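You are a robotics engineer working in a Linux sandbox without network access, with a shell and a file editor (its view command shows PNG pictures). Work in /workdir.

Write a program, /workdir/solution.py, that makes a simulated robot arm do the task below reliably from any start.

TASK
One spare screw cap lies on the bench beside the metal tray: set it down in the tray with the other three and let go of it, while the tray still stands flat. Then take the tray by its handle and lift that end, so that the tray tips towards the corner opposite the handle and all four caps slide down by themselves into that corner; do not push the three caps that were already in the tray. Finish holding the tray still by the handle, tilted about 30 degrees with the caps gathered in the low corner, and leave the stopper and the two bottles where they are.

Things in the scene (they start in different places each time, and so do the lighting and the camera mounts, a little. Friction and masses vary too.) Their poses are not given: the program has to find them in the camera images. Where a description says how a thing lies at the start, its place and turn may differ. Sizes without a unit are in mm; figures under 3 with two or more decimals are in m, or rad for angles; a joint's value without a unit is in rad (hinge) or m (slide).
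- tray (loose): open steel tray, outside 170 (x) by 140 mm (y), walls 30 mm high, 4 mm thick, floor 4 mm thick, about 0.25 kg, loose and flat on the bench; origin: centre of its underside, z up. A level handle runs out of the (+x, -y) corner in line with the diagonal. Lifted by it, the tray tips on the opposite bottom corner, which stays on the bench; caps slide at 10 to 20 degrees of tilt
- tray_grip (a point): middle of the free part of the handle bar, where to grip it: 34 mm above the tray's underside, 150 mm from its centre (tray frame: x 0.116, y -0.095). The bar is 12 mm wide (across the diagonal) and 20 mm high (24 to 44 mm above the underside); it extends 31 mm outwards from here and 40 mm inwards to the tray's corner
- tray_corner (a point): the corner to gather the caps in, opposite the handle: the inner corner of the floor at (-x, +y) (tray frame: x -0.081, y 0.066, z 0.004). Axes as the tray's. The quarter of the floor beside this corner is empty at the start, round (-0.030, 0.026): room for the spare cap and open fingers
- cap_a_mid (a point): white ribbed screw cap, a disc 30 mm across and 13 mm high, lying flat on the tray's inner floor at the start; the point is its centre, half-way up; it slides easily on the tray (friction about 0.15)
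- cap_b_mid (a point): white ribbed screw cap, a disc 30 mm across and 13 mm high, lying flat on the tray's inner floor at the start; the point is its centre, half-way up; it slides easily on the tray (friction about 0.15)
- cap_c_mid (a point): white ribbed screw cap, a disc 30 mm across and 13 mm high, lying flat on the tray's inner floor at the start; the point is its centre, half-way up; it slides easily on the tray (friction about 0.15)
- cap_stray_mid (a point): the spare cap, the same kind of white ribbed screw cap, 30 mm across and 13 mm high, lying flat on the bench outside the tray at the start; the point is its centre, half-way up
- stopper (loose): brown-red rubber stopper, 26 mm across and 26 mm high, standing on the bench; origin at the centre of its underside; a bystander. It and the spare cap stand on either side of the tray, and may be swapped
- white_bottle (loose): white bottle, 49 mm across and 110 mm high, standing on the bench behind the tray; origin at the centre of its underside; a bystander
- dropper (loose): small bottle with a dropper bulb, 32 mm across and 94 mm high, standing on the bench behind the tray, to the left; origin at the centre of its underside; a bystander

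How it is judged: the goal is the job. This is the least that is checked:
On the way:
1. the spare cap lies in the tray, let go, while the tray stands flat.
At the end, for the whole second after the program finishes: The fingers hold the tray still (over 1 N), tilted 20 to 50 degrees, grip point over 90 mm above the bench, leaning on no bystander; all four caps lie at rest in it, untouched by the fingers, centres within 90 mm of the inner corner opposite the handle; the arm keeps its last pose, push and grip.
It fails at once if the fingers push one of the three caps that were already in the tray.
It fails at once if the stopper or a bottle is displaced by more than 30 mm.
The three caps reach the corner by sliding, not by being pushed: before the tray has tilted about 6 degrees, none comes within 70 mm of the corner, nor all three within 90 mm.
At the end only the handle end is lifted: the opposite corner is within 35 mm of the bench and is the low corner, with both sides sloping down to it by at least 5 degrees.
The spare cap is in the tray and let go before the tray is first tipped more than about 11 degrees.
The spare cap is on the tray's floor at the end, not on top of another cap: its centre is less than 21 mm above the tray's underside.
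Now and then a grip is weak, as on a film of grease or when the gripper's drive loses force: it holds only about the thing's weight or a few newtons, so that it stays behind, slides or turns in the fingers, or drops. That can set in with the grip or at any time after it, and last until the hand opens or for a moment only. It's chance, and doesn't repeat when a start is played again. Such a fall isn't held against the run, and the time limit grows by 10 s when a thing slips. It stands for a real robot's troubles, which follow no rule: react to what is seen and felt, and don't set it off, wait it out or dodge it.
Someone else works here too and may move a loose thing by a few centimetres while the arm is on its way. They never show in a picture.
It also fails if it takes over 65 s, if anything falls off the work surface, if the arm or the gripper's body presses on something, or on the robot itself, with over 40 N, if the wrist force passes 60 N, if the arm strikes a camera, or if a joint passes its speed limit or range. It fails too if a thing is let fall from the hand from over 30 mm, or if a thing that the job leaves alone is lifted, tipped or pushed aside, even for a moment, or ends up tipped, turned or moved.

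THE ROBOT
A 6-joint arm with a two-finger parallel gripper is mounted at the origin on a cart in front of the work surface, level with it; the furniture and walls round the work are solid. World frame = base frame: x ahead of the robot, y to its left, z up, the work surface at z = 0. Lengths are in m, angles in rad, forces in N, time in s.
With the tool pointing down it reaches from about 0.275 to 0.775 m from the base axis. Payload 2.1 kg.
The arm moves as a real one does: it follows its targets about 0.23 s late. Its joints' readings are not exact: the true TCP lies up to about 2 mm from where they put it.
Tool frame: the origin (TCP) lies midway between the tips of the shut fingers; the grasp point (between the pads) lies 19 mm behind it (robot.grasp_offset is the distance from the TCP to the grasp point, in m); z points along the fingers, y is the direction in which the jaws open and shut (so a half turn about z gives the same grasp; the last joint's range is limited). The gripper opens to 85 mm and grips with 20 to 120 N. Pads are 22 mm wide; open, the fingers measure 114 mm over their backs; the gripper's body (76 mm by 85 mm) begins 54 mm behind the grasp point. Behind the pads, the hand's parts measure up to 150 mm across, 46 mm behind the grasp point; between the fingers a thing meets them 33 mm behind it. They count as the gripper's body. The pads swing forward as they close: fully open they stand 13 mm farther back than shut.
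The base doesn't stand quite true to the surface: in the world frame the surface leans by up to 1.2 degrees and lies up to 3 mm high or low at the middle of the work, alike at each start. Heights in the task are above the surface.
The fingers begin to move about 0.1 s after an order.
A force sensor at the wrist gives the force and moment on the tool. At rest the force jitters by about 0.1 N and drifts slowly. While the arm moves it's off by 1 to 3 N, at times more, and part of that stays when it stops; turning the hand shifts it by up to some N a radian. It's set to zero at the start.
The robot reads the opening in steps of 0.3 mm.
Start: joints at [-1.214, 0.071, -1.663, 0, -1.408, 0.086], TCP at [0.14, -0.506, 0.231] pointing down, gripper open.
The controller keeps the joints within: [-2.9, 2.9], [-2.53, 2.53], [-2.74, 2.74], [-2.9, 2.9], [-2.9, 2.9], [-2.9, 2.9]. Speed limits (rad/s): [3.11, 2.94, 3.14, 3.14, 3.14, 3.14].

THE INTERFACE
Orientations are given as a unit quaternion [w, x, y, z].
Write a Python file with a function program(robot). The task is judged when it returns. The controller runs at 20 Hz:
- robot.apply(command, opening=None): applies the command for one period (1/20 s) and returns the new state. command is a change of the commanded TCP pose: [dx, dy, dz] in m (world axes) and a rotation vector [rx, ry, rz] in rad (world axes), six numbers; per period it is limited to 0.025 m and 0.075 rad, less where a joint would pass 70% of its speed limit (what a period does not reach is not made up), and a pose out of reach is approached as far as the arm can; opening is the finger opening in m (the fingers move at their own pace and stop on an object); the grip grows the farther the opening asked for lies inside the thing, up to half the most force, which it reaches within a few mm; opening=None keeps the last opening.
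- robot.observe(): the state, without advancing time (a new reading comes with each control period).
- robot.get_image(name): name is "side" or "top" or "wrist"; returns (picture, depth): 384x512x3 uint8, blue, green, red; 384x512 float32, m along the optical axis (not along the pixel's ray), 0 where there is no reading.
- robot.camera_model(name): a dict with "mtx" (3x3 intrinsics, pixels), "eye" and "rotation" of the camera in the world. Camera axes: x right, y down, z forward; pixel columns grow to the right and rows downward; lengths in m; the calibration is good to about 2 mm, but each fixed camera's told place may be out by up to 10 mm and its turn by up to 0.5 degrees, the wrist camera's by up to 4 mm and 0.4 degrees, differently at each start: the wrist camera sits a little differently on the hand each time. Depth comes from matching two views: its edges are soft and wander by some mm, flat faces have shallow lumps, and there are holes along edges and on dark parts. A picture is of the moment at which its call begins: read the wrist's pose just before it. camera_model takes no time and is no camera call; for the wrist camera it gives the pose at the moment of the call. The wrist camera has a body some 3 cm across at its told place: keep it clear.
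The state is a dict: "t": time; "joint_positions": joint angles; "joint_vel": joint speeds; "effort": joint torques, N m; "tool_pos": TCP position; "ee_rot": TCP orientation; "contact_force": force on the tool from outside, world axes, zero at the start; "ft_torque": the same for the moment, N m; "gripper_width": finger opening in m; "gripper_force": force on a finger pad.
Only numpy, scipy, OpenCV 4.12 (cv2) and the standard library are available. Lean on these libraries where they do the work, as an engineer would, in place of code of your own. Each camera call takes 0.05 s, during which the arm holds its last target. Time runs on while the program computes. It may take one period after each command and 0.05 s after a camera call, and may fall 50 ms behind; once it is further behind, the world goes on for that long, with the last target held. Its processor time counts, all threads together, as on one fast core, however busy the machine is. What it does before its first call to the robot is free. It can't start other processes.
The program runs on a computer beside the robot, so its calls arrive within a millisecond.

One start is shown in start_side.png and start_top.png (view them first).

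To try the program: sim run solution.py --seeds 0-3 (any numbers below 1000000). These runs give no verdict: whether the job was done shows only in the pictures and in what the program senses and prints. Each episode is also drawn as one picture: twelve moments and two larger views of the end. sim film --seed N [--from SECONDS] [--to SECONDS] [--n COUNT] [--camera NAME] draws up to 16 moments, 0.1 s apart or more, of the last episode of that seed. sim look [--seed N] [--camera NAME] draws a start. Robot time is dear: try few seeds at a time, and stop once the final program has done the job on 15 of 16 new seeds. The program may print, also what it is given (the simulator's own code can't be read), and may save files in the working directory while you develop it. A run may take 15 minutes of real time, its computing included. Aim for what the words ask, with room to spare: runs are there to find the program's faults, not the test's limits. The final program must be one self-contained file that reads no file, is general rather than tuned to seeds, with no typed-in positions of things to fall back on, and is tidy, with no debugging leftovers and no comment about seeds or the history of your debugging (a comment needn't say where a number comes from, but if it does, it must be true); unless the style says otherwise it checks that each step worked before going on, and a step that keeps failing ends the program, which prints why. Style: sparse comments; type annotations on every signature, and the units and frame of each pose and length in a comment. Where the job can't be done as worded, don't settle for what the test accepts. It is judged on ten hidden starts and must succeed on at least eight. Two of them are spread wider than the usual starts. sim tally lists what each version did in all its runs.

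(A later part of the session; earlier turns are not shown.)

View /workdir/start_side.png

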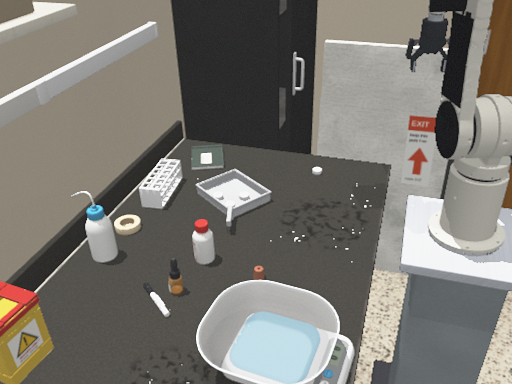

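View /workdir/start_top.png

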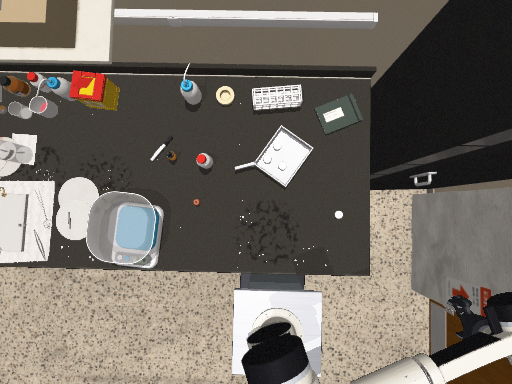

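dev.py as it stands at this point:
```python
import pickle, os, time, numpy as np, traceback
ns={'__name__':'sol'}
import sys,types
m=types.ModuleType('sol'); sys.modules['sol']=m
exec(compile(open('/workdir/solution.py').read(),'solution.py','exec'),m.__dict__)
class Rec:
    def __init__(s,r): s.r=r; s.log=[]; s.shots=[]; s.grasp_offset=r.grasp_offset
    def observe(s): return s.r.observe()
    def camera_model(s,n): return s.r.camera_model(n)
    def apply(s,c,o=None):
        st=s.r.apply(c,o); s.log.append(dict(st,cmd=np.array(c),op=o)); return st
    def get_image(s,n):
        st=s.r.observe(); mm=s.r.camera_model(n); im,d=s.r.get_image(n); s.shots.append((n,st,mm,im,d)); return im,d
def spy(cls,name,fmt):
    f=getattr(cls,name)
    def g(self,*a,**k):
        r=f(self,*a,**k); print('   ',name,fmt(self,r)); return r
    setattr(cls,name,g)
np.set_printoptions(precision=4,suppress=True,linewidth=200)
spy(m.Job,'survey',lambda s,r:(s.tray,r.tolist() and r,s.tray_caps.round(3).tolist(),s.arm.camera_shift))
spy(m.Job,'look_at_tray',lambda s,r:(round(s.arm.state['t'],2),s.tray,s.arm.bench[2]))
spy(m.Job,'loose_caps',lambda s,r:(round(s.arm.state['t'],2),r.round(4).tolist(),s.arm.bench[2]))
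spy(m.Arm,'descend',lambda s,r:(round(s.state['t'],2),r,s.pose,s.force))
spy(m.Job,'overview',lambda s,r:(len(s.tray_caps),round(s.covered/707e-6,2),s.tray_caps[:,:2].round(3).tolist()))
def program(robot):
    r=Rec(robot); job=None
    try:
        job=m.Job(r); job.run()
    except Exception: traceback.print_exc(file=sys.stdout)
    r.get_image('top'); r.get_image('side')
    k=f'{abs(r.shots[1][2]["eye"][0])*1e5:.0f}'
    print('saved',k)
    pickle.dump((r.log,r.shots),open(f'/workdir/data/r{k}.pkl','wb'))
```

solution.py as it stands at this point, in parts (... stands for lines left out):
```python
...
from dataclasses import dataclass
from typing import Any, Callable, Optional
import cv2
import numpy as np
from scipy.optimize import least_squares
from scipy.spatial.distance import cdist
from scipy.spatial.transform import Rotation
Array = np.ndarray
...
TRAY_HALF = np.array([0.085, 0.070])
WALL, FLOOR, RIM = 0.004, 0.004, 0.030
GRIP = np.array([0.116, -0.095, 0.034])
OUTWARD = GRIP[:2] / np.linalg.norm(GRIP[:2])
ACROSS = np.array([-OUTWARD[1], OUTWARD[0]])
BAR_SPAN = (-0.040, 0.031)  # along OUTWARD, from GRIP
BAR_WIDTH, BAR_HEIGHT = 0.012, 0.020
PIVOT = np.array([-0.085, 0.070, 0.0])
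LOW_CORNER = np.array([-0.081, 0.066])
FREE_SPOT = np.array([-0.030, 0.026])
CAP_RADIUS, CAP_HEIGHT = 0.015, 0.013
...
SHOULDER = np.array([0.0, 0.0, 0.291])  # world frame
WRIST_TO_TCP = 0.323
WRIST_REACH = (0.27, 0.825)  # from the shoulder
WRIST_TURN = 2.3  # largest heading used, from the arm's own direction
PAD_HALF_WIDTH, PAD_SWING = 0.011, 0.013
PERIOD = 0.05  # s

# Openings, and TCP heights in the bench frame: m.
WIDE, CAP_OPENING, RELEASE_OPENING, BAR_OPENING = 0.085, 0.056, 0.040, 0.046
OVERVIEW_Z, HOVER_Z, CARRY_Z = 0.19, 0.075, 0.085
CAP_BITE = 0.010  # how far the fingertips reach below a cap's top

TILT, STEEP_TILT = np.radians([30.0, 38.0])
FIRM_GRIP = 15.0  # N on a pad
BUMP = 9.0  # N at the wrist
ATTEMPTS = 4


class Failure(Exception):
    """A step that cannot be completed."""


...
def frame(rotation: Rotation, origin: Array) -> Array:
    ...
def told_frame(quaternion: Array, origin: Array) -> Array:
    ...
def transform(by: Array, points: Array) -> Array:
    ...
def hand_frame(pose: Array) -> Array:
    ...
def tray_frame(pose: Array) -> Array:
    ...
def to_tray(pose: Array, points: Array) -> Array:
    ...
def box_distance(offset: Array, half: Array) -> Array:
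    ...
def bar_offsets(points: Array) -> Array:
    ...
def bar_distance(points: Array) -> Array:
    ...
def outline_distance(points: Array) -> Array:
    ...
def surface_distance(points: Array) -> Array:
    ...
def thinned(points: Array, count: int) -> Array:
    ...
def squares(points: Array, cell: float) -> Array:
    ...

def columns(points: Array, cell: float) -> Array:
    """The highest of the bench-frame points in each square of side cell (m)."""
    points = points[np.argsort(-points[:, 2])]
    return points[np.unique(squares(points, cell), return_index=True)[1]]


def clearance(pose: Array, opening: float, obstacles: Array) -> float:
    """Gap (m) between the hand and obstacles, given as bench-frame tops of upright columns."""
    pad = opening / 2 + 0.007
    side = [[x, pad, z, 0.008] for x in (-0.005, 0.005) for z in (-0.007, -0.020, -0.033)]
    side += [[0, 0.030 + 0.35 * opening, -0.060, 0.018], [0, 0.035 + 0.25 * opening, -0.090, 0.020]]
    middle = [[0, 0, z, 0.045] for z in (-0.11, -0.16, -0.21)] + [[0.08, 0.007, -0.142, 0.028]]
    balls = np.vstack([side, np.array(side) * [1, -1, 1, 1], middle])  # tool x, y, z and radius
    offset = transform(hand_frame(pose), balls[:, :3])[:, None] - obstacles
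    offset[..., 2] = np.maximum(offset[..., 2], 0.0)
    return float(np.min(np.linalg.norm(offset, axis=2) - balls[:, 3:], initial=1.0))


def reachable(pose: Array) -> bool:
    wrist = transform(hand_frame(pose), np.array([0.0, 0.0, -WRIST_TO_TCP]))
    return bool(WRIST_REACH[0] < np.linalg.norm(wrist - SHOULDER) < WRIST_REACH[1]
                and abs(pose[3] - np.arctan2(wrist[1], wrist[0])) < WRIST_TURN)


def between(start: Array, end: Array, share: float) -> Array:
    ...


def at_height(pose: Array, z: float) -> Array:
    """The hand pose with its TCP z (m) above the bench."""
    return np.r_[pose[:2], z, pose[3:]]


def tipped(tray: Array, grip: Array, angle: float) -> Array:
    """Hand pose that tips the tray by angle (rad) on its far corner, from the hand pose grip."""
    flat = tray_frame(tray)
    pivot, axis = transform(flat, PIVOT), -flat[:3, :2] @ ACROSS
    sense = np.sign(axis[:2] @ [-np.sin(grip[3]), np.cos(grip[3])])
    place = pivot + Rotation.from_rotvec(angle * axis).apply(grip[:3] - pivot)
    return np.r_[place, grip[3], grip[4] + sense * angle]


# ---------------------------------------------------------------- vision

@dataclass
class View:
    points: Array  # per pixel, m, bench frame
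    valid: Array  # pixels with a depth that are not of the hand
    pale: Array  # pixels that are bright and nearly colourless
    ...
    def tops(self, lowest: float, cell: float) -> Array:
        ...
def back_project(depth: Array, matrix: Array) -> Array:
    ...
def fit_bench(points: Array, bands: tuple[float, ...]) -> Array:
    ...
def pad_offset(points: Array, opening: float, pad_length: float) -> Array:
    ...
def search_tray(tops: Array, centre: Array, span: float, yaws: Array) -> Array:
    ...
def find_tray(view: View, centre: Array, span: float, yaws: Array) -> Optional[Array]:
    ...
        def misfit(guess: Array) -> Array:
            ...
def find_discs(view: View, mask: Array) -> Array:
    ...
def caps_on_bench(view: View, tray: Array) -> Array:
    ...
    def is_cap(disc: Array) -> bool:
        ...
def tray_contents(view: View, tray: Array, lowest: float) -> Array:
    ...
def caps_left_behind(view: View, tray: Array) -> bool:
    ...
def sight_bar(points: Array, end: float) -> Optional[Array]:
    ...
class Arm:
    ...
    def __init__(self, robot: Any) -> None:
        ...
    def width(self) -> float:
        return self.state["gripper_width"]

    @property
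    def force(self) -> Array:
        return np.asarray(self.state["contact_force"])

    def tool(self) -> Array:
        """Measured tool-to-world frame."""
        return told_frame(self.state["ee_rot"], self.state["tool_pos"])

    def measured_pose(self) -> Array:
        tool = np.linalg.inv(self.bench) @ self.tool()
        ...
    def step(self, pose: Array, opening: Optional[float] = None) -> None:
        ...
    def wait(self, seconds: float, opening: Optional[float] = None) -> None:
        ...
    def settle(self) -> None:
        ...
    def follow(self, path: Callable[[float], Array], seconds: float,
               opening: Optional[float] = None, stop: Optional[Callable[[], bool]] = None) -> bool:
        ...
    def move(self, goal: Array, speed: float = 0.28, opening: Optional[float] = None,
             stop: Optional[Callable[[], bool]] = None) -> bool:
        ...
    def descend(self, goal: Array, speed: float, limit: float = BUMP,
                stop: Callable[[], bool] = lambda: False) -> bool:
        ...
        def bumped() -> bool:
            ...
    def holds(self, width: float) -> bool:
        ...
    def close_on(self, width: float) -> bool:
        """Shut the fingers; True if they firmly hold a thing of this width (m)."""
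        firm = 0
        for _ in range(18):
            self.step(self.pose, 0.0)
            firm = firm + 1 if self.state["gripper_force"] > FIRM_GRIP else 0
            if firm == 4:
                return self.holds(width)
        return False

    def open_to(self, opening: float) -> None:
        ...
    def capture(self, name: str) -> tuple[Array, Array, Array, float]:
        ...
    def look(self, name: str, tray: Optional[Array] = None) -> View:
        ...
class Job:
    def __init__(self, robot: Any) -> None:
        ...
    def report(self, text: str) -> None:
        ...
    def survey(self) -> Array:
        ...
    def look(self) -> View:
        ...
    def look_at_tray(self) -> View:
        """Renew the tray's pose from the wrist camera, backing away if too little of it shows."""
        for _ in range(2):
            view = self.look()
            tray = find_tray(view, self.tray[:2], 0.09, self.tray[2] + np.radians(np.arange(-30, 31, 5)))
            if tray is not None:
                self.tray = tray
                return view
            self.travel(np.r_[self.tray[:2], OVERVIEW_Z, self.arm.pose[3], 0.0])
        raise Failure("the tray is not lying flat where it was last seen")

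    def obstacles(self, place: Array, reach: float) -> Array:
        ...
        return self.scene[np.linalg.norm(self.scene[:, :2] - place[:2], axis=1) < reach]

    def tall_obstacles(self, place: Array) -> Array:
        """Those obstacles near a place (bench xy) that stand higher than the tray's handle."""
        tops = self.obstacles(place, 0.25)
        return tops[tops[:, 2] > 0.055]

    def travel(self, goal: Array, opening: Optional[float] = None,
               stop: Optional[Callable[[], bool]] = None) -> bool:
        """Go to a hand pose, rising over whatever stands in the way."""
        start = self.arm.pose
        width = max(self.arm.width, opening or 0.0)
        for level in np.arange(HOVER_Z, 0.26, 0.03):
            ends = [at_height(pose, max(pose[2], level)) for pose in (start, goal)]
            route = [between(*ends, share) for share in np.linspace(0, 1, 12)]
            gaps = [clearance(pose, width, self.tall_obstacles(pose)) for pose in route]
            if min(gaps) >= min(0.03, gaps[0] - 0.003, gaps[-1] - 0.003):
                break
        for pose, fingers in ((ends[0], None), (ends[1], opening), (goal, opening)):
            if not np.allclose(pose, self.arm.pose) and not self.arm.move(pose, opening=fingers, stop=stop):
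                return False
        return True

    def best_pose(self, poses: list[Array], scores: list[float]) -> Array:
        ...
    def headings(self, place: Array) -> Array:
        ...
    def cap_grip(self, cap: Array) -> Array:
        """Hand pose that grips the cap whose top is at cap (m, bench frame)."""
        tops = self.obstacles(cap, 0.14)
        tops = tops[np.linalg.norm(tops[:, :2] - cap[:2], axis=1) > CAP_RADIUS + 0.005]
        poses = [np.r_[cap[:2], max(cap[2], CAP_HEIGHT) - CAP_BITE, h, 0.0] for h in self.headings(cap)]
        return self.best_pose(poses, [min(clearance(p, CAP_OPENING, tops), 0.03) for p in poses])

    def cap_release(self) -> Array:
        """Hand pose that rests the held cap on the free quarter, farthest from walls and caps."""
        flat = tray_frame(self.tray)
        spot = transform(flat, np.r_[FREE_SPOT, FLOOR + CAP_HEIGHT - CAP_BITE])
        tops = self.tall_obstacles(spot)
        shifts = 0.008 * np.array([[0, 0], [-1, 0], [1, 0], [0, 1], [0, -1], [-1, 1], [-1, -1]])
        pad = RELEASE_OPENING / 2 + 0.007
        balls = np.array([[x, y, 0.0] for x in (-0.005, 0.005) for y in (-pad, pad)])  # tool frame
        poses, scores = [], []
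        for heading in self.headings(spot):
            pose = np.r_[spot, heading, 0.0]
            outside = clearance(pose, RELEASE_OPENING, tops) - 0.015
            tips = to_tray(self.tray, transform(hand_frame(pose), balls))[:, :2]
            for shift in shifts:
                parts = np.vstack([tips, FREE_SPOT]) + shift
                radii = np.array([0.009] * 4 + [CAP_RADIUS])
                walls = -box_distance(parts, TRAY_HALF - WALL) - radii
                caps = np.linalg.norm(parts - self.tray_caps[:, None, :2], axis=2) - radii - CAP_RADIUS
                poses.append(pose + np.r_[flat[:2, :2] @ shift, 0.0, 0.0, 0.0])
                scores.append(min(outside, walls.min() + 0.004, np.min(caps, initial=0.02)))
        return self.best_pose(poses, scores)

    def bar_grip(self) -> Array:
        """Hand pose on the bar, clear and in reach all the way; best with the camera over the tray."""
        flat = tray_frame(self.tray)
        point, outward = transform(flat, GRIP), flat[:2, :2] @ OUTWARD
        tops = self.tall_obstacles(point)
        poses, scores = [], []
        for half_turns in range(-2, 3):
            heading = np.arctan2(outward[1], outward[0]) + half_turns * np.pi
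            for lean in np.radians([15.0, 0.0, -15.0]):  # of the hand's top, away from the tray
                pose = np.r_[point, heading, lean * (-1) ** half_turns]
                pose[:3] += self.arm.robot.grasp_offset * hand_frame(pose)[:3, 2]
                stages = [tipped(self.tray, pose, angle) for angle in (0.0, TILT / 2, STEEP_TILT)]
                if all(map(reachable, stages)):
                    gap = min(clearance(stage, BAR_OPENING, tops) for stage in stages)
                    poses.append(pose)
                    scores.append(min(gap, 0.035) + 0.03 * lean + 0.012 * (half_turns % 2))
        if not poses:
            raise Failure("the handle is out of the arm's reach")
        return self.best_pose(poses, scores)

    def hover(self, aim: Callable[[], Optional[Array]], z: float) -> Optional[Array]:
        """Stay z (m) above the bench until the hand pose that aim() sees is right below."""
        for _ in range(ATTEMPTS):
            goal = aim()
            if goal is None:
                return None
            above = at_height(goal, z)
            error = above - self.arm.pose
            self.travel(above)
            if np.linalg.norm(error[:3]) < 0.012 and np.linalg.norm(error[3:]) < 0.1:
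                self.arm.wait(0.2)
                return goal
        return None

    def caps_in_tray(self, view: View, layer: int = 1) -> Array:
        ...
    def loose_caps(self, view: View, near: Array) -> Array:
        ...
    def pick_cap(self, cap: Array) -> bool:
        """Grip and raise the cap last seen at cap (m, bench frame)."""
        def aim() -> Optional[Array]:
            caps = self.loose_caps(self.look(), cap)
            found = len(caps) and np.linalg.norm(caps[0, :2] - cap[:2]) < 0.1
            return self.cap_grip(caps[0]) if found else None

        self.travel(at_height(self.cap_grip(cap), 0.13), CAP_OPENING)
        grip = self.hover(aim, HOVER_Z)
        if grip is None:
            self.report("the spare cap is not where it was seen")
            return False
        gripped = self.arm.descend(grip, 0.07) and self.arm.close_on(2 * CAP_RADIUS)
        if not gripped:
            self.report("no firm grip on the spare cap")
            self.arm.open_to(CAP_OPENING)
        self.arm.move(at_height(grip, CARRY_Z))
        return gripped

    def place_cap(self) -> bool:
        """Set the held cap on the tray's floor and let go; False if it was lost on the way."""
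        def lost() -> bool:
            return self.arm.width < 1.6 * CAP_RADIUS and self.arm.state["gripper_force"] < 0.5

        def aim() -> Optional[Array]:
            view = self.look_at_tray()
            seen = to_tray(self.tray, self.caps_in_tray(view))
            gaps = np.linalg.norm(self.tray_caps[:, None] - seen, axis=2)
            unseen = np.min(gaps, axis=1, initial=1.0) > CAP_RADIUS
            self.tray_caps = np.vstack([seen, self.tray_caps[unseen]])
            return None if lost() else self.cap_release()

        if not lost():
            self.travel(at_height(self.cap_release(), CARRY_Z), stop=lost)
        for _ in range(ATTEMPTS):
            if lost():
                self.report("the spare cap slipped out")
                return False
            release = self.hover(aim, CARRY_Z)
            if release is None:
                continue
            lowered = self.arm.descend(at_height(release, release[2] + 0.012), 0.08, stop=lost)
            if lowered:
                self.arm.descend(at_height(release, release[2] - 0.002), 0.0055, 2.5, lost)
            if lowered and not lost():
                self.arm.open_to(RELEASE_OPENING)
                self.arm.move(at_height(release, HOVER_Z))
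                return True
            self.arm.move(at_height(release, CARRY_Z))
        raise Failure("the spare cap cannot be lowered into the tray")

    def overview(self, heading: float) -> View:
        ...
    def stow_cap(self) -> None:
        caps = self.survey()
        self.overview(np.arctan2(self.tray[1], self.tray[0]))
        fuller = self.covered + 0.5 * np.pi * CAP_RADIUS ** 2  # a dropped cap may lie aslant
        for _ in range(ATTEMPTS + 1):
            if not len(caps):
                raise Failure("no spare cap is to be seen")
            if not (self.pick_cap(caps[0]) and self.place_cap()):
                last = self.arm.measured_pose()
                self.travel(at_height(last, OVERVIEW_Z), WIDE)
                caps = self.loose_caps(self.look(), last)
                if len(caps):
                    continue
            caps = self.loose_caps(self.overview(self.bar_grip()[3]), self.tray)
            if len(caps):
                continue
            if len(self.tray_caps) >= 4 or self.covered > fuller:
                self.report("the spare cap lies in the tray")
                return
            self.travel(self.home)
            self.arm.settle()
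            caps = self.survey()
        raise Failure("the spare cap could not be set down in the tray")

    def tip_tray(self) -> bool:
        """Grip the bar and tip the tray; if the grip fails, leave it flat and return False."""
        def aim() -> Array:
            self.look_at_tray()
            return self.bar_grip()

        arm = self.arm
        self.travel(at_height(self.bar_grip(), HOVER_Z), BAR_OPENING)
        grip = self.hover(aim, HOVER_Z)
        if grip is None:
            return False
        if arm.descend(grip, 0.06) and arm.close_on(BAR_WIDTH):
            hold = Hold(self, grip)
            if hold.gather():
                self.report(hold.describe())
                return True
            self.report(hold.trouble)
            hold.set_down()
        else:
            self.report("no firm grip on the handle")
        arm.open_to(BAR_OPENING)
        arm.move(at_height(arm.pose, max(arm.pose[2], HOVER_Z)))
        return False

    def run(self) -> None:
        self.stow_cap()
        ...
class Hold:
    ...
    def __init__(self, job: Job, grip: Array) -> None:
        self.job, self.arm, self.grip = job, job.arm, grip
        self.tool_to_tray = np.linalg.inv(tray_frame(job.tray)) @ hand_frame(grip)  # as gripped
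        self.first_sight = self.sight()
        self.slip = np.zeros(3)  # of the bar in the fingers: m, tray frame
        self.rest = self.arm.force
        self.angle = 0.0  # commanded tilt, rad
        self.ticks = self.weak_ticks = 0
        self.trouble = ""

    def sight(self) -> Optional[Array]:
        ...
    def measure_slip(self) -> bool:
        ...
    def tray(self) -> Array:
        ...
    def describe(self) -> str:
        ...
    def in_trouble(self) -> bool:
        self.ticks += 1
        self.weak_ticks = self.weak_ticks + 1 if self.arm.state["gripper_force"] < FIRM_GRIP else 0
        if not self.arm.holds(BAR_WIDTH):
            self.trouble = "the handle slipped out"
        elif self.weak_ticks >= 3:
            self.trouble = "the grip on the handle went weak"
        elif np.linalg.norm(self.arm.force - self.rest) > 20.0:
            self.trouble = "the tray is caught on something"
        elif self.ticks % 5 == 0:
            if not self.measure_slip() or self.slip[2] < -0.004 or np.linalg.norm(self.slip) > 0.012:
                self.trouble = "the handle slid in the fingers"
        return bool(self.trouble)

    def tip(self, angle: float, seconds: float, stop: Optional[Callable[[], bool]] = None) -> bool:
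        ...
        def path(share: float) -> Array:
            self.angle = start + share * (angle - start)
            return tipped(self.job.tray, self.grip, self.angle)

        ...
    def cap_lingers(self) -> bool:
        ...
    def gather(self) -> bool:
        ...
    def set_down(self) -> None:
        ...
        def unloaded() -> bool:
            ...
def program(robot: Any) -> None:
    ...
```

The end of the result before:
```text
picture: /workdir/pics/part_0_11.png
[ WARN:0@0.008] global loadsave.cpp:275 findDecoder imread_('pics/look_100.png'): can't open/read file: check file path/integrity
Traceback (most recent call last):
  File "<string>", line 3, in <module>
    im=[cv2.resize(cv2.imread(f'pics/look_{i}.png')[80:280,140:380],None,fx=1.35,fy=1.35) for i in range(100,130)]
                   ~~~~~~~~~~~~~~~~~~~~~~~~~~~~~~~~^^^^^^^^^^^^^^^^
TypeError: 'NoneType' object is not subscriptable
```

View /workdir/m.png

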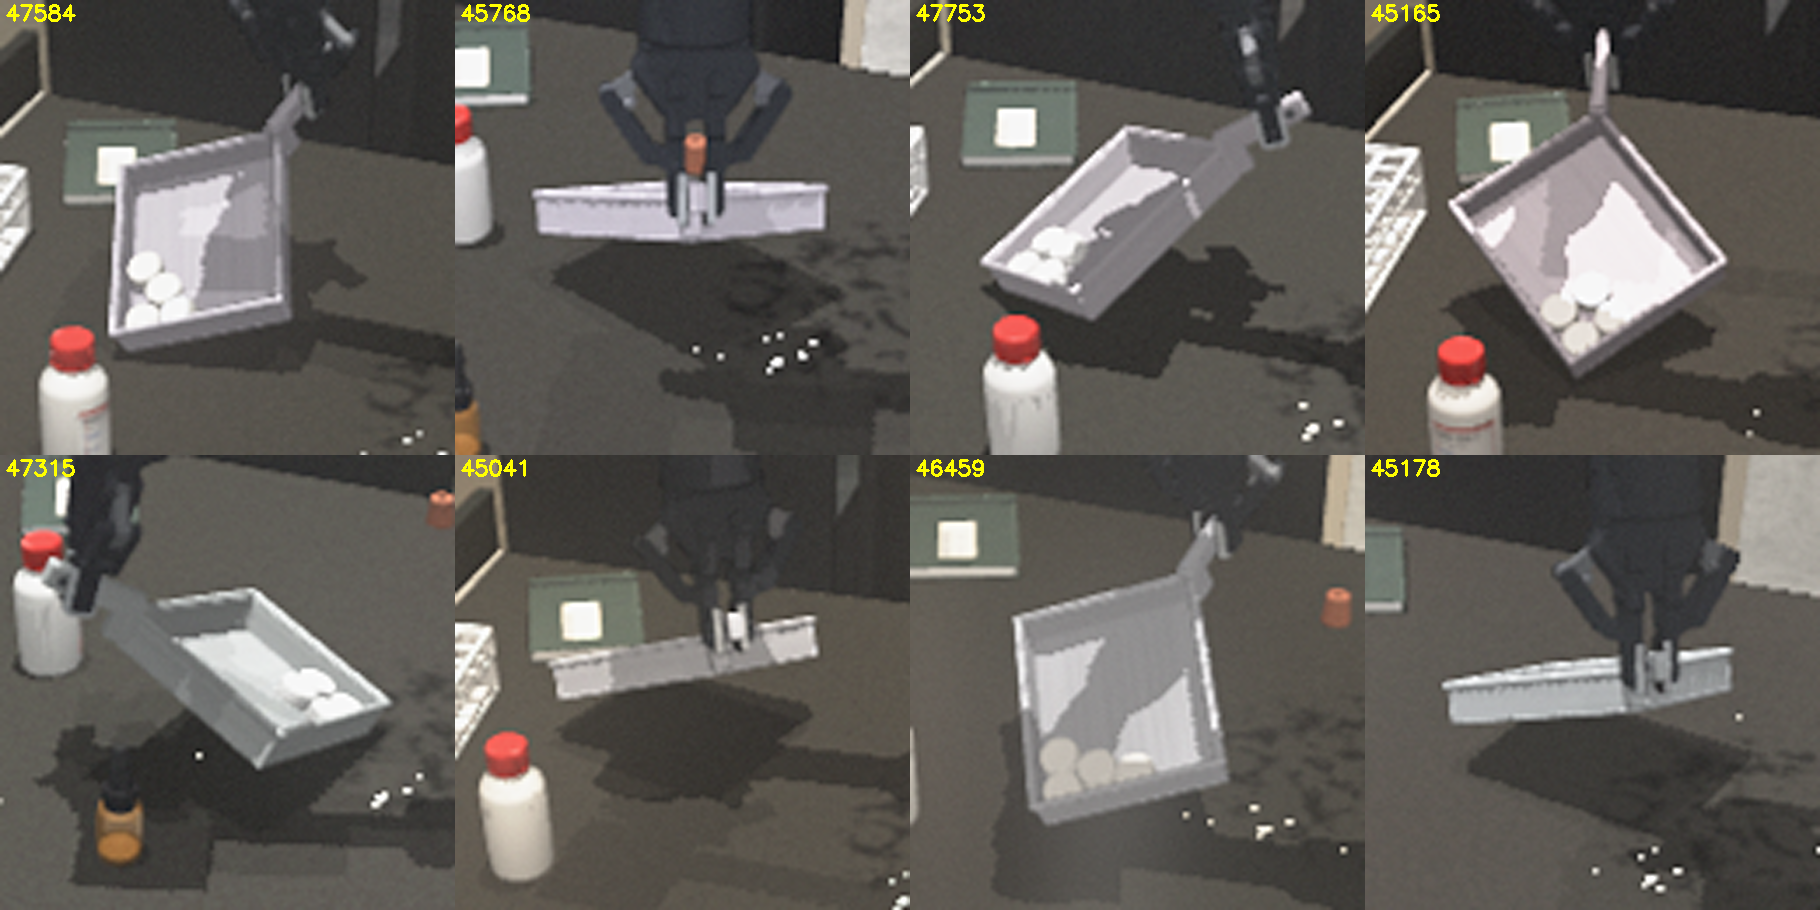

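```bash
cd /workdir; ls -t pics | grep look | head -32 | tr '\n' ' '; python3 -c "
import cv2,numpy as np,glob,os
fs=sorted(glob.glob('pics/look_*'),key=os.path.getmtime)[-30:]
im=[cv2.resize(cv2.imread(f)[80:280,140:380],None,fx=1.35,fy=1.35) for f in fs]
for i,x in enumerate(im): cv2.putText(x,str(100+i),(3,15),0,0.5,(0,255,255),1)
cv2.imwrite('m.png',np.vstack([np.hstack(im[i:i+6]) for i in range(0,30,6)]))"
```

View /workdir/m.png

View /workdir/pics/part_0_11.png

```text
look_36.png look_35.png look_34.png look_33.png look_32.png look_31.png look_30.png look_29.png look_28.png look_27.png look_26.png look_25.png look_24.png look_23.png look_22.png look_21.png look_20.png look_19.png look_18.png look_17.png look_16.png look_15.png look_14.png look_13.png look_12.png look_11.png look_10.png look_9.png look_8.png look_7.png look_6.png look_5.png
```

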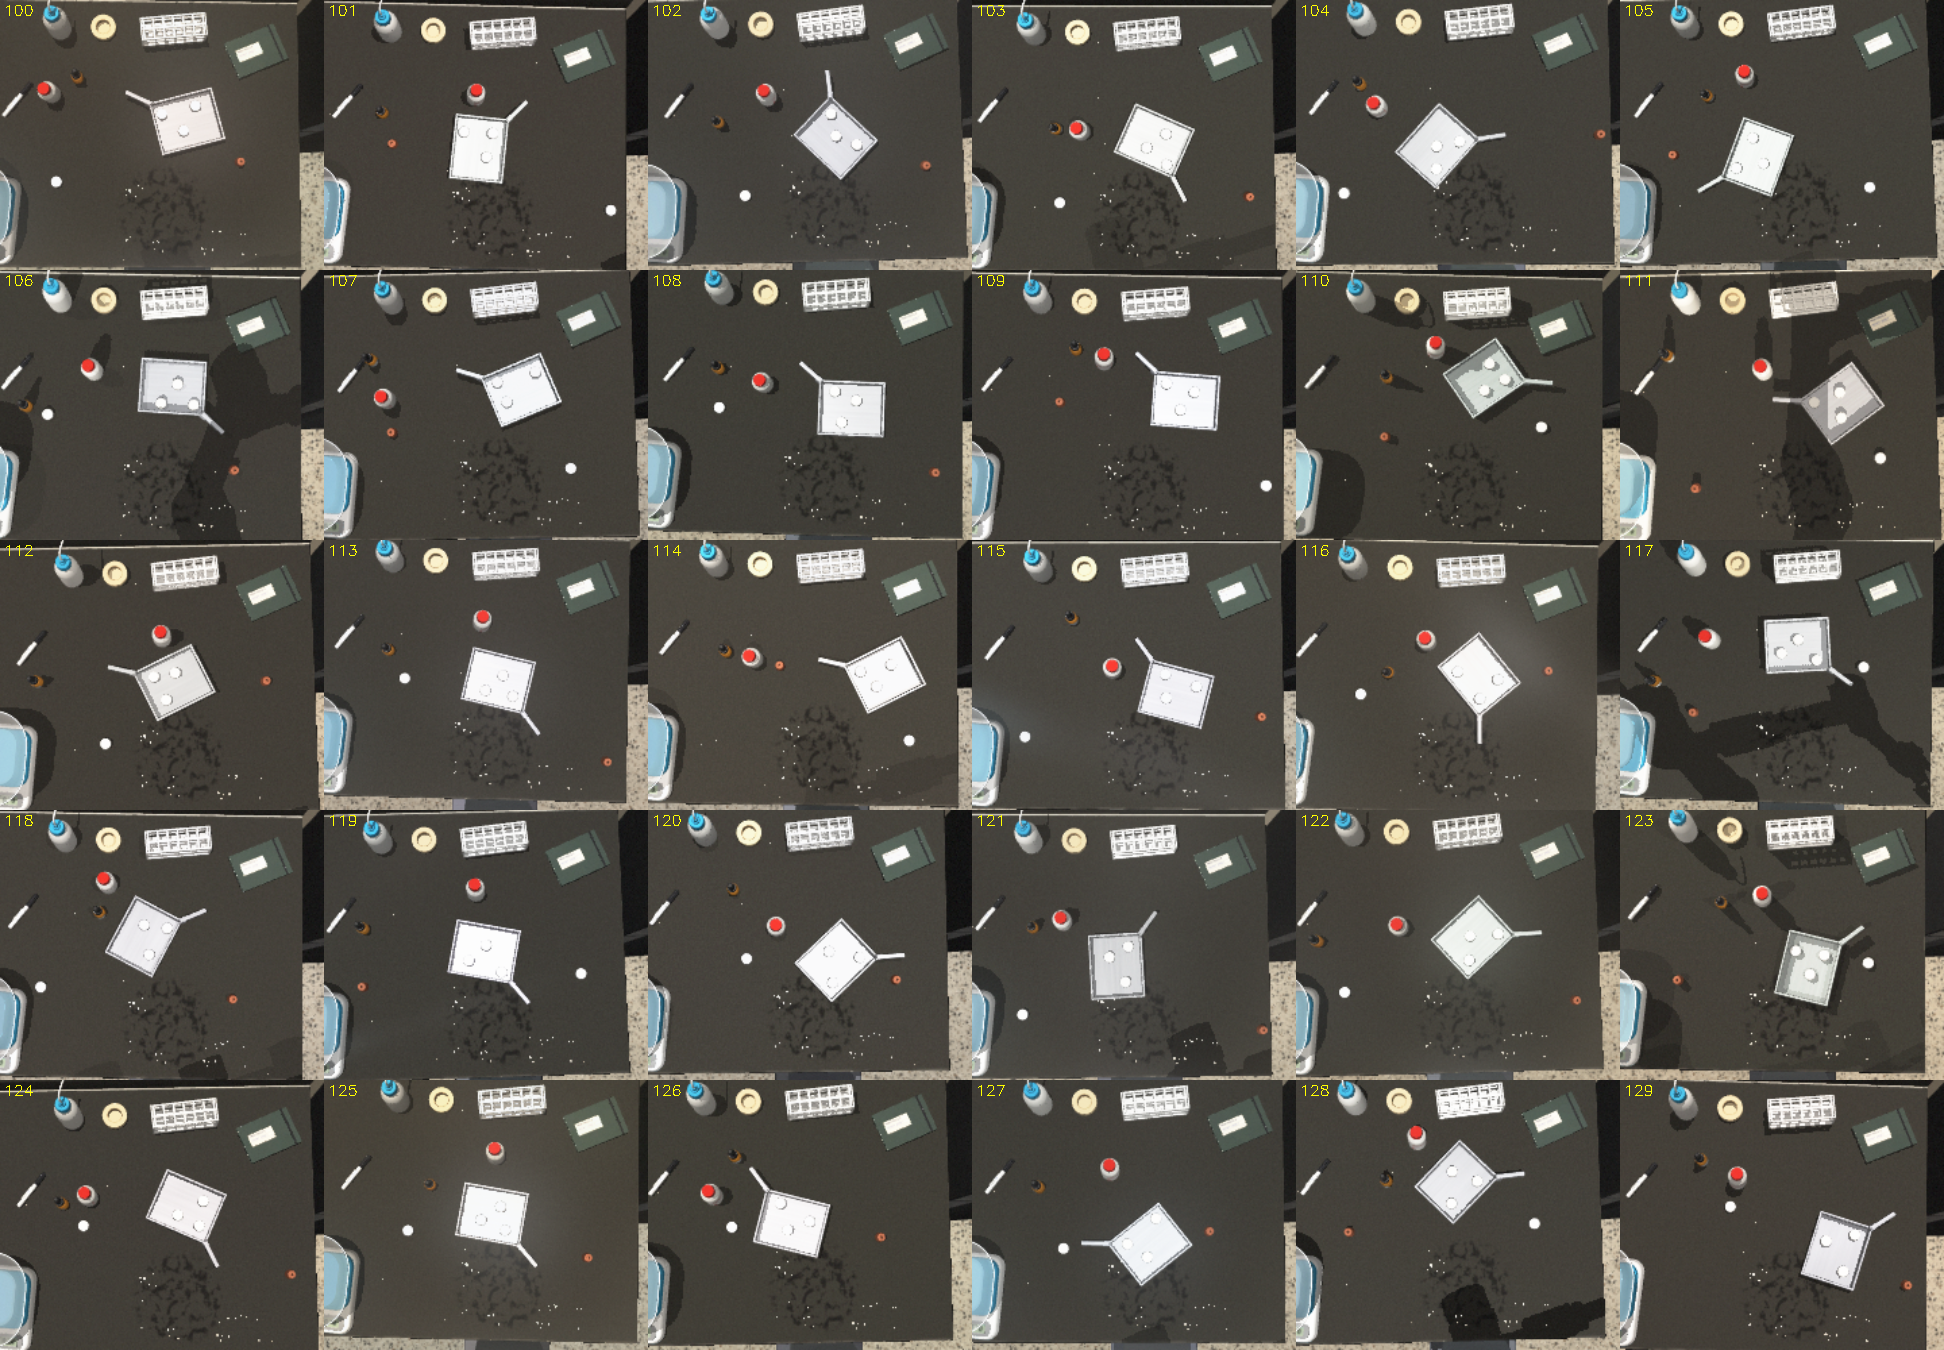

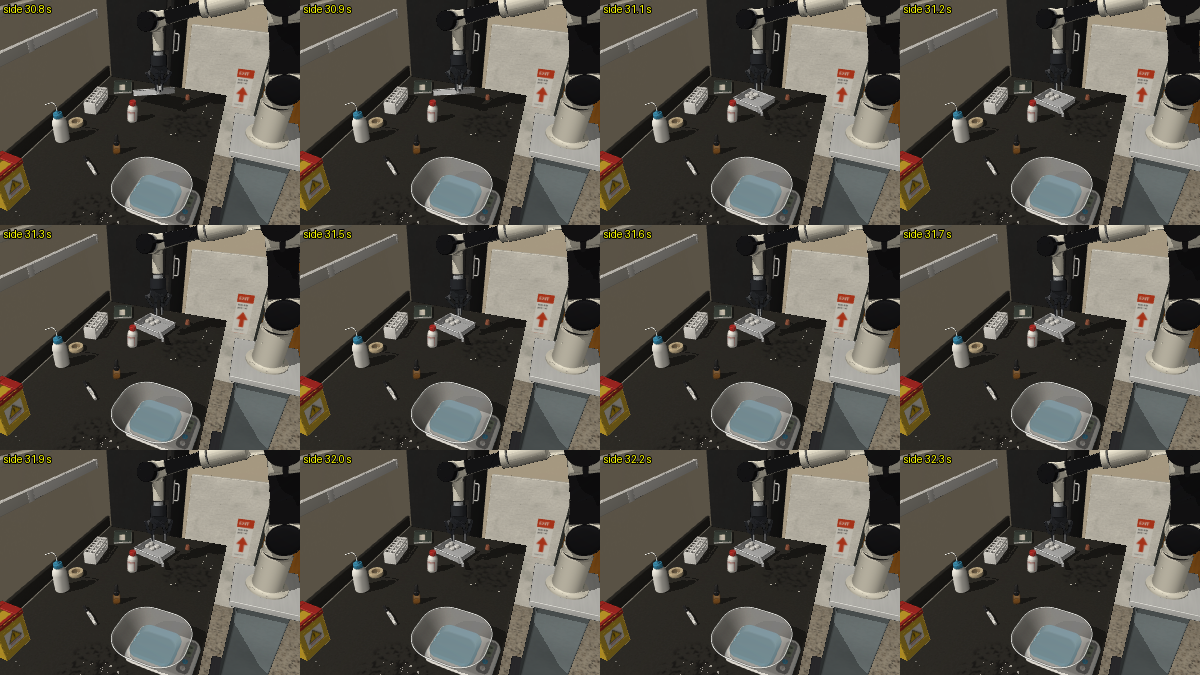

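```bash
cd /workdir; python3 - <<'E'
s=open('solution.py').read()
def rep(a,b):
    global s
    assert s.count(a)==1,a
    s=s.replace(a,b)
def cut(a,b,new):
    global s
    i=s.index(a);j=s.index(b,i);s=s[:i]+new+s[j:]
rep("FIRM_GRIP = 15.0","FIRM_GRIP = 30.0")
rep("ATTEMPTS = 4","ATTEMPTS = 6")
rep("range(ATTEMPTS + 1)","range(ATTEMPTS)")
rep('''def clearance(pose: Array, opening: float, obstacles: Array) -> float:
    """Gap (m) between the hand and obstacles, given as bench-frame tops of upright columns."""
''','''def gap_to(obstacles: Array, centres: Array, radii: Array) -> float:
    """Gap (m) between balls and obstacles, given as bench-frame tops of upright columns."""
    offset = centres[:, None] - obstacles
    offset[..., 2] = np.maximum(offset[..., 2], 0.0)
    return float(np.min(np.linalg.norm(offset, axis=2) - radii[:, None], initial=1.0))


def clearance(pose: Array, opening: float, obstacles: Array) -> float:
    """Gap (m) between the hand, at a hand pose and an opening (m), and the obstacles."""
''')
cut("    offset = transform(hand_frame(pose), balls","def reachable",'''    return gap_to(obstacles, transform(hand_frame(pose), balls[:, :3]), balls[:, 3])


''')
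cut("def tipped(","# ---------------------------------------------------------------- vision",'''def tipped_tray(tray: Array, angle: float, draw: float) -> Array:
    """Tray-to-bench frame at a tilt (rad); the low corner slides draw (m) per TILT to the handle."""
    turn = Rotation.from_rotvec(-angle * np.r_[ACROSS, 0.0])
    return tray_frame(tray) @ frame(turn, PIVOT - turn.apply(PIVOT) + draw * angle / TILT * np.r_[OUTWARD, 0.0])


def tipped_hand(tray: Array, grip: Array, angle: float, draw: float) -> Array:
    """Hand pose that holds the tray as in tipped_tray, given the hand pose grip on the flat tray."""
    place = transform(tipped_tray(tray, angle, draw), to_tray(tray, grip[:3]))
    inward = -tray_frame(tray)[:2, :2] @ OUTWARD
    return np.r_[place, grip[3], grip[4] + angle * np.sign(inward @ [np.cos(grip[3]), np.sin(grip[3])])]


''')
rep('''        poses = [np.r_[cap[:2], max(cap[2], CAP_HEIGHT) - CAP_BITE, h, 0.0] for h in self.headings(cap)]
        return self.best_pose(poses, [min(clearance(p, CAP_OPENING, tops), 0.03) for p in poses])
''','''        for pitches in ([0.0], [0.0, -0.3, 0.3]):  # the hand leans only if it has to
            poses = [np.r_[cap[:2], grip_height(max(cap[2], CAP_HEIGHT), pitch), heading, pitch]
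                     for heading in self.headings(cap) for pitch in pitches]
            best = self.best_pose(poses, [min(clearance(p, CAP_OPENING, tops), 0.03) for p in poses])
            if clearance(best, CAP_OPENING, tops) > 0.008:
                break
        return best
''')
rep('''def tipped_tray(''','''def grip_height(top: float, pitch: float) -> float:
    """TCP height (m, bench frame) for a cap whose top is at top (m), at a hand pitch (rad)."""
    return top - CAP_BITE + 0.8 * PAD_HALF_WIDTH * abs(np.sin(pitch))


def tipped_tray(''')
rep('''        spot = transform(flat, np.r_[FREE_SPOT, FLOOR + CAP_HEIGHT - CAP_BITE])
''','''        pitch = self.arm.pose[4]  # as the cap was gripped, so that it stays level
        spot = transform(flat, np.r_[FREE_SPOT, grip_height(FLOOR + CAP_HEIGHT, pitch)])
''')
rep("balls = np.array([[x, y, 0.0] for x in (-0.005, 0.005) for y in (-pad, pad)])  # tool frame","pads = np.array([[x, y, -0.012] for x in (-0.005, 0.005) for y in (-pad, pad)])  # tool frame")
rep("transform(hand_frame(pose), balls))[:, :2]","transform(hand_frame(pose), pads))[:, :2]")
rep("pose = np.r_[spot, heading, 0.0]","pose = np.r_[spot, heading, pitch]")
rep("np.r_[self.tray[:2], OVERVIEW_Z, self.arm.pose[3], 0.0]","np.r_[self.tray[:2], OVERVIEW_Z, self.arm.pose[3:]]")
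rep('''    def bar_grip(self)''','''    def draw(self) -> float:
        """How far (m) the low corner must slide back for the tipped walls to miss a bottle."""
        corners = TRAY_HALF * np.array([[-1, -1], [-1, 1], [1, 1]])
        rim = np.vstack([np.linspace(corners[i], corners[i + 1], 25) for i in (0, 1)])
        rim = np.c_[rim, np.full(len(rim), RIM)]
        tops = self.tall_obstacles(self.tray)
        for draw in (0.0, 0.01, 0.02, 0.03):
            swept = [transform(tipped_tray(self.tray, angle, draw), rim) for angle in (TILT, STEEP_TILT)]
            if gap_to(tops, np.vstack(swept), np.zeros(1)) > 0.008:
                break
        return draw

    def bar_grip(self)''')
rep('''        tops = self.tall_obstacles(point)
''','''        tops, draw = self.tall_obstacles(point), self.draw()
''')
rep("[tipped(self.tray, pose, angle) for","[tipped_hand(self.tray, pose, angle, draw) for")
rep("return tipped(self.job.tray, self.grip, self.angle)","return tipped_hand(self.job.tray, self.grip, self.angle, self.draw)")
rep('''        self.first_sight = self.sight()
''','''        self.draw = job.draw()
        self.first_sight = self.sight()
''')
cut("        gripped = self.arm.descend(grip","    def place_cap",'''        arm = self.arm
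        gripped = arm.descend(grip, 0.07) and arm.close_on(2 * CAP_RADIUS)
        if gripped:
            arm.move(at_height(grip, grip[2] + 0.012))
            arm.wait(0.3)
            gripped = arm.holds(2 * CAP_RADIUS) and arm.firm
            if not gripped and arm.holds(2 * CAP_RADIUS):
                arm.descend(at_height(grip, grip[2] + 0.002), 0.02, 2.5)
        if not gripped:
            self.report("no firm grip on the spare cap")
            arm.open_to(CAP_OPENING)
        arm.move(at_height(grip, CARRY_Z))
        return gripped

''')
rep('''    def tool(self)''','''    @property
    def firm(self) -> bool:
        return self.state["gripper_force"] > FIRM_GRIP

    def tool(self)''')
rep('''        firm = 0
        for _ in range(18):
            self.step(self.pose, 0.0)
            firm = firm + 1 if self.state["gripper_force"] > FIRM_GRIP else 0
            if firm == 4:''','''        ticks = 0
        for _ in range(18):
            self.step(self.pose, 0.0)
            ticks = ticks + 1 if self.firm else 0
            if ticks == 4:''')
rep('''self.weak_ticks + 1 if self.arm.state["gripper_force"] < FIRM_GRIP else 0''','0 if self.arm.firm else self.weak_ticks + 1')
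rep('''    def travel(self, goal: Array, opening: Optional[float] = None,
               stop: Optional[Callable[[], bool]] = None) -> bool:
        """Go to a hand pose, rising over whatever stands in the way."""''','''    def travel(self, goal: Array, opening: Optional[float] = None, speed: float = 0.28,
               stop: Optional[Callable[[], bool]] = None) -> None:
        """Go to a hand pose at a mean speed (m/s), rising over whatever stands in the way."""''')
rep('''not self.arm.move(pose, opening=fingers, stop=stop):
                return False
        return True
''','''not self.arm.move(pose, speed, fingers, stop):
                return
''')
rep("CARRY_Z), stop=lost)","CARRY_Z), speed=0.2, stop=lost)")
rep('''                last = self.arm.measured_pose()
                self.travel(at_height(last, OVERVIEW_Z), WIDE)
''','''                last = self.arm.pose
                self.travel(np.r_[last[:2], OVERVIEW_Z, last[3], 0.0], WIDE)
''')
open('solution.py','w').write(s)
d=open('dev.py').read()
d=d.replace("def program(robot):","""spy(m.Job,'cap_grip',lambda s,r:(r,round(m.clearance(r,0.056,(lambda t:t[np.linalg.norm(t[:,:2]-r[:2],axis=1)>0.02])(s.obstacles(r,0.14))),3)))
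spy(m.Job,'cap_release',lambda s,r:(r,round(m.clearance(r,0.04,s.tall_obstacles(r)),3)))
spy(m.Job,'bar_grip',lambda s,r:(r,round(m.clearance(r,0.046,s.tall_obstacles(r)),3),s.draw()))
def program(robot):""").replace("(r.log,r.shots)","(r.log,r.shots[:12]+r.shots[-2:])")
open('dev.py','w').write(d)
E
sim run dev.py --seeds 102,104,110,118,126,129 | cut -c1-170 | grep -v "look_at\|loose_\|descend"
```

```text
seed 102: ran (26.74 s, 0.14 s of it while the program computed)
  peaks (forces smoothed over 0.04 s; joint_speed as a share of its limit): {'wrist_N': 18.46, 'joint_speed': 0.51}; upsets: ['cap_stray was moved 26 mm at 3.7 s']
  printed:
        survey (array([0.553 , 0.0227, 0.7902]), array([[0.405 , 0.2699, 0.0121]]), [], array([-0.002 , -0.0002, -0.0038]))
        overview (3, 2.97, [[0.053, -0.039], [0.004, -0.005], [-0.053, -0.027]])
        cap_grip (array([0.405 , 0.2699, 0.003 , 0.041 , 0.    ]), 1.0)
        cap_grip (array([0.3739, 0.2734, 0.003 , 0.041 , 0.    ]), 1.0)
        cap_grip (array([0.3734, 0.2737, 0.003 , 0.041 , 0.    ]), 1.0)
        cap_release (array([ 0.5004,  0.0196,  0.007 , -0.4826,  0.    ]), 0.158)
        cap_release (array([ 0.4996,  0.0195,  0.007 , -0.4826,  0.    ]), 0.159)
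        bar_grip (array([0.6892, 0.0322, 0.0159, 0.1051, 0.2618]), 0.053, 0.0)
        overview (4, 3.96, [[0.053, -0.039], [0.004, -0.005], [-0.053, -0.026], [-0.031, 0.035]])
     16.3 s: the spare cap lies in the tray
        bar_grip (array([0.69  , 0.0317, 0.0159, 0.1016, 0.2618]), 0.053, 0.0)
        bar_grip (array([0.693 , 0.0317, 0.0159, 0.1022, 0.2618]), 0.052, 0.0)
     25.3 s: holding the tray at 30 degrees, grip point 160 mm up, 61 N on a pad
    saved 48290
seed 104: ran (33.57 s, 0.17 s of it while the program computed)
  peaks (forces smoothed over 0.04 s; joint_speed as a share of its limit): {'wrist_N': 15.87, 'joint_speed': 0.33}
  printed:
        survey (array([0.5142, 0.1368, 5.5439]), array([[0.39  , 0.384 , 0.0108]]), [], array([0.0013, 0.0002, 0.0009]))
        overview (3, 2.99, [[-0.002, 0.0], [0.047, -0.035], [-0.048, -0.038]])
        cap_grip (array([ 0.39  ,  0.384 ,  0.0056,  1.5689, -0.3   ]), 0.033)
        cap_grip (array([ 0.4021,  0.3857,  0.0056,  1.5689, -0.3   ]), 0.027)
        cap_grip (array([ 0.4021,  0.3858,  0.0056,  1.5689, -0.3   ]), 0.027)
      9.0 s: no firm grip on the spare cap
        cap_grip (array([ 0.4025,  0.387 ,  0.0056,  1.5689, -0.3   ]), 0.012)
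        cap_grip (array([ 0.4025,  0.3861,  0.0056,  1.5689, -0.3   ]), 0.026)
        cap_grip (array([ 0.4023,  0.3861,  0.0056,  1.5689, -0.3   ]), 0.026)
        cap_release (array([ 0.5161,  0.1795,  0.0096,  1.5689, -0.3   ]), 0.097)
        cap_release (array([ 0.5152,  0.1812,  0.0096,  1.5689, -0.3   ]), 0.097)
        bar_grip (array([ 0.5473, -0.0071,  0.0159,  1.719 , -0.2618]), 1.0, 0.0)
        overview (4, 3.95, [[-0.038, 0.027], [-0.002, 0.001], [-0.047, -0.038], [0.047, -0.035]])
     23.3 s: the spare cap lies in the tray
        bar_grip (array([ 0.5476, -0.0072,  0.0159,  1.7216, -0.2618]), 1.0, 0.0)
        bar_grip (array([ 0.5475, -0.0107,  0.0159,  1.7196, -0.2618]), 1.0, 0.0)
     32.2 s: holding the tray at 30 degrees, grip point 160 mm up, 61 N on a pad
    saved 44936
seed 110: ran (39.66 s, 0.21 s of it while the program computed)
  peaks (forces smoothed over 0.04 s; joint_speed as a share of its limit): {'wrist_N': 15.82, 'joint_speed': 0.41}
  printed:
        survey (array([ 0.6342, -0.0073,  5.3458]), array([[ 0.5065, -0.1643,  0.0095]]), [], array([ 0.0016, -0.0008,  0.0023]))
        overview (3, 2.95, [[0.035, 0.026], [0.044, -0.033], [-0.017, -0.026]])
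        cap_grip (array([ 0.5065, -0.1643,  0.003 , -0.0115,  0.    ]), 0.085)
        cap_grip (array([ 0.5274, -0.1623,  0.003 , -0.0115,  0.    ]), 0.077)
        cap_grip (array([ 0.5282, -0.1625,  0.003 , -0.0115,  0.    ]), 0.076)
      9.4 s: no firm grip on the spare cap
        cap_grip (array([ 0.5273, -0.1625,  0.003 , -0.0115,  0.    ]), 0.076)
        cap_grip (array([ 0.5274, -0.1629,  0.003 , -0.0115,  0.    ]), 0.077)
        cap_grip (array([ 0.5279, -0.1629,  0.003 , -0.0115,  0.    ]), 0.077)
        cap_release (array([0.6568, 0.035 , 0.007 , 0.2503, 0.    ]), 0.046)
        cap_release (array([0.6573, 0.036 , 0.007 , 0.2503, 0.    ]), 0.044)
        bar_grip (array([ 0.6452, -0.1484,  0.0159,  1.5112, -0.2618]), 0.127, 0.0)
        overview (4, 3.97, [[-0.03, 0.025], [-0.017, -0.026], [0.035, 0.025], [0.044, -0.033]])
     24.3 s: the spare cap lies in the tray
        bar_grip (array([ 0.6438, -0.1478,  0.0159,  1.5137, -0.2618]), 0.128, 0.0)
        bar_grip (array([ 0.6434, -0.1512,  0.0159,  1.5127, -0.2618]), 0.125, 0.0)
     28.5 s: the grip on the handle went weak
        bar_grip (array([ 0.6434, -0.1512,  0.0159,  1.5127, -0.2618]), 0.125, 0.0)
        bar_grip (array([ 0.6436, -0.1512,  0.0159,  1.5157, -0.2618]), 0.125, 0.0)
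     38.3 s: holding the tray at 30 degrees, grip point 160 mm up, 61 N on a pad
    saved 44819
seed 118: ran (30.97 s, 0.17 s of it while the program computed)
  peaks (forces smoothed over 0.04 s; joint_speed as a share of its limit): {'wrist_N': 15.32, 'joint_speed': 0.44}; upsets: ['cap_stray was moved 15 mm at 4.3 s']
  printed:
        survey (array([0.5917, 0.1098, 5.7933]), array([[0.4494, 0.3871, 0.011 ]]), [], array([-0.0012,  0.0006, -0.0018]))
        overview (3, 3.0, [[0.029, 0.014], [0.05, -0.045], [-0.036, -0.036]])
        cap_grip (array([ 0.4494,  0.3871,  0.0056, -0.8638,  0.3   ]), 0.035)
        cap_grip (array([ 0.441 ,  0.3906,  0.0056, -1.1256,  0.3   ]), 0.027)
        cap_grip (array([ 0.4406,  0.3899,  0.0056, -1.1256,  0.3   ]), 0.034)
        cap_release (array([ 0.5736,  0.1498,  0.0096, -1.3874,  0.3   ]), 0.07)
        cap_release (array([ 0.5726,  0.1489,  0.0096, -1.3874,  0.3   ]), 0.072)
        bar_grip (array([ 0.6531, -0.0244,  0.0159,  1.9852, -0.2618]), 0.1, 0.0)
        overview (4, 4.0, [[-0.04, 0.027], [-0.036, -0.036], [0.029, 0.014], [0.05, -0.045]])
     20.6 s: the spare cap lies in the tray
        bar_grip (array([ 0.653 , -0.0237,  0.0159,  1.978 , -0.2618]), 0.1, 0.0)
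        bar_grip (array([ 0.6543, -0.0262,  0.0159,  1.9783, -0.2618]), 0.099, 0.0)
     29.6 s: holding the tray at 30 degrees, grip point 160 mm up, 61 N on a pad
    saved 46983
seed 126: ran (28.11 s, 0.26 s of it while the program computed)
  peaks (forces smoothed over 0.04 s; joint_speed as a share of its limit): {'wrist_N': 14.0, 'joint_speed': 0.46}; upsets: ['cap_stray was moved 18 mm at 3.8 s']
  printed:
        survey (array([0.5327, 0.0968, 1.3103]), array([[0.5247, 0.2557, 0.012 ]]), [], array([ 0.0004,  0.0007, -0.0008]))
        overview (3, 2.98, [[0.042, -0.044], [0.007, 0.019], [-0.045, -0.016]])
        cap_grip (array([0.5247, 0.2557, 0.003 , 1.227 , 0.    ]), 0.032)
        cap_grip (array([ 0.5271,  0.2793,  0.003 , -0.3438,  0.    ]), 0.028)
        cap_grip (array([ 0.5282,  0.2762,  0.003 , -0.3438,  0.    ]), 0.023)
        cap_release (array([0.4907, 0.0711, 0.007 , 0.4416, 0.    ]), 0.172)
        cap_release (array([0.4899, 0.0716, 0.007 , 0.4416, 0.    ]), 0.172)
        bar_grip (array([0.6533, 0.1884, 0.0153, 0.6319, 0.    ]), 0.039, 0.0)
        overview (4, 3.98, [[0.042, -0.044], [0.007, 0.019], [-0.045, -0.017], [-0.039, 0.035]])
     17.6 s: the spare cap lies in the tray
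        bar_grip (array([0.6544, 0.1885, 0.0153, 0.6293, 0.    ]), 0.039, 0.0)
        bar_grip (array([0.6563, 0.1894, 0.0153, 0.6269, 0.    ]), 0.038, 0.0)
     26.7 s: holding the tray at 30 degrees, grip point 160 mm up, 61 N on a pad
    saved 48189
seed 129: ran (27.35 s, 0.2 s of it while the program computed)
  peaks (forces smoothed over 0.04 s; joint_speed as a share of its limit): {'wrist_N': 13.04, 'joint_speed': 0.44}
  printed:
        survey (array([ 0.4796, -0.0838,  6.0032]), array([[0.5893, 0.1985, 0.0099]]), [], array([ 0.0009,  0.0008, -0.0013]))
        overview (3, 3.02, [[0.056, -0.035], [0.016, 0.033], [-0.046, -0.034]])
        cap_grip (array([ 0.5893,  0.1985,  0.003 , -0.6965,  0.    ]), 0.019)
        cap_grip (array([ 0.5957,  0.2023,  0.003 , -0.6965,  0.    ]), 0.014)
        cap_grip (array([ 0.596 ,  0.2018,  0.003 , -0.6965,  0.    ]), 0.013)
        cap_release (array([ 0.4613, -0.0564,  0.007 ,  0.3507,  0.    ]), 1.0)
        cap_release (array([ 0.4614, -0.0558,  0.007 ,  0.3507,  0.    ]), 1.0)
        bar_grip (array([ 0.5665, -0.2017,  0.0159, -0.9748,  0.2618]), 0.04, 0.0)
        overview (4, 3.97, [[0.055, -0.034], [0.016, 0.033], [-0.046, -0.034], [-0.031, 0.018]])
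     16.9 s: the spare cap lies in the tray
        bar_grip (array([ 0.5667, -0.2023,  0.0159, -0.9739,  0.2618]), 0.04, 0.0)
        bar_grip (array([ 0.5685, -0.2057,  0.0159, -0.9778,  0.2618]), 0.037, 0.0)
     25.9 s: holding the tray at 30 degrees, grip point 160 mm up, 61 N on a pad
    saved 46586
seed 102 drawn, picture: /workdir/pics/film_26_102.png
seed 104 drawn, picture: /workdir/pics/film_26_104.png
seed 110 drawn, picture: /workdir/pics/film_26_110.png
seed 118 drawn, picture: /workdir/pics/film_26_118.png
seed 126 drawn, picture: /workdir/pics/film_26_126.png
seed 129 drawn, picture: /workdir/pics/film_26_129.png
6 run
```

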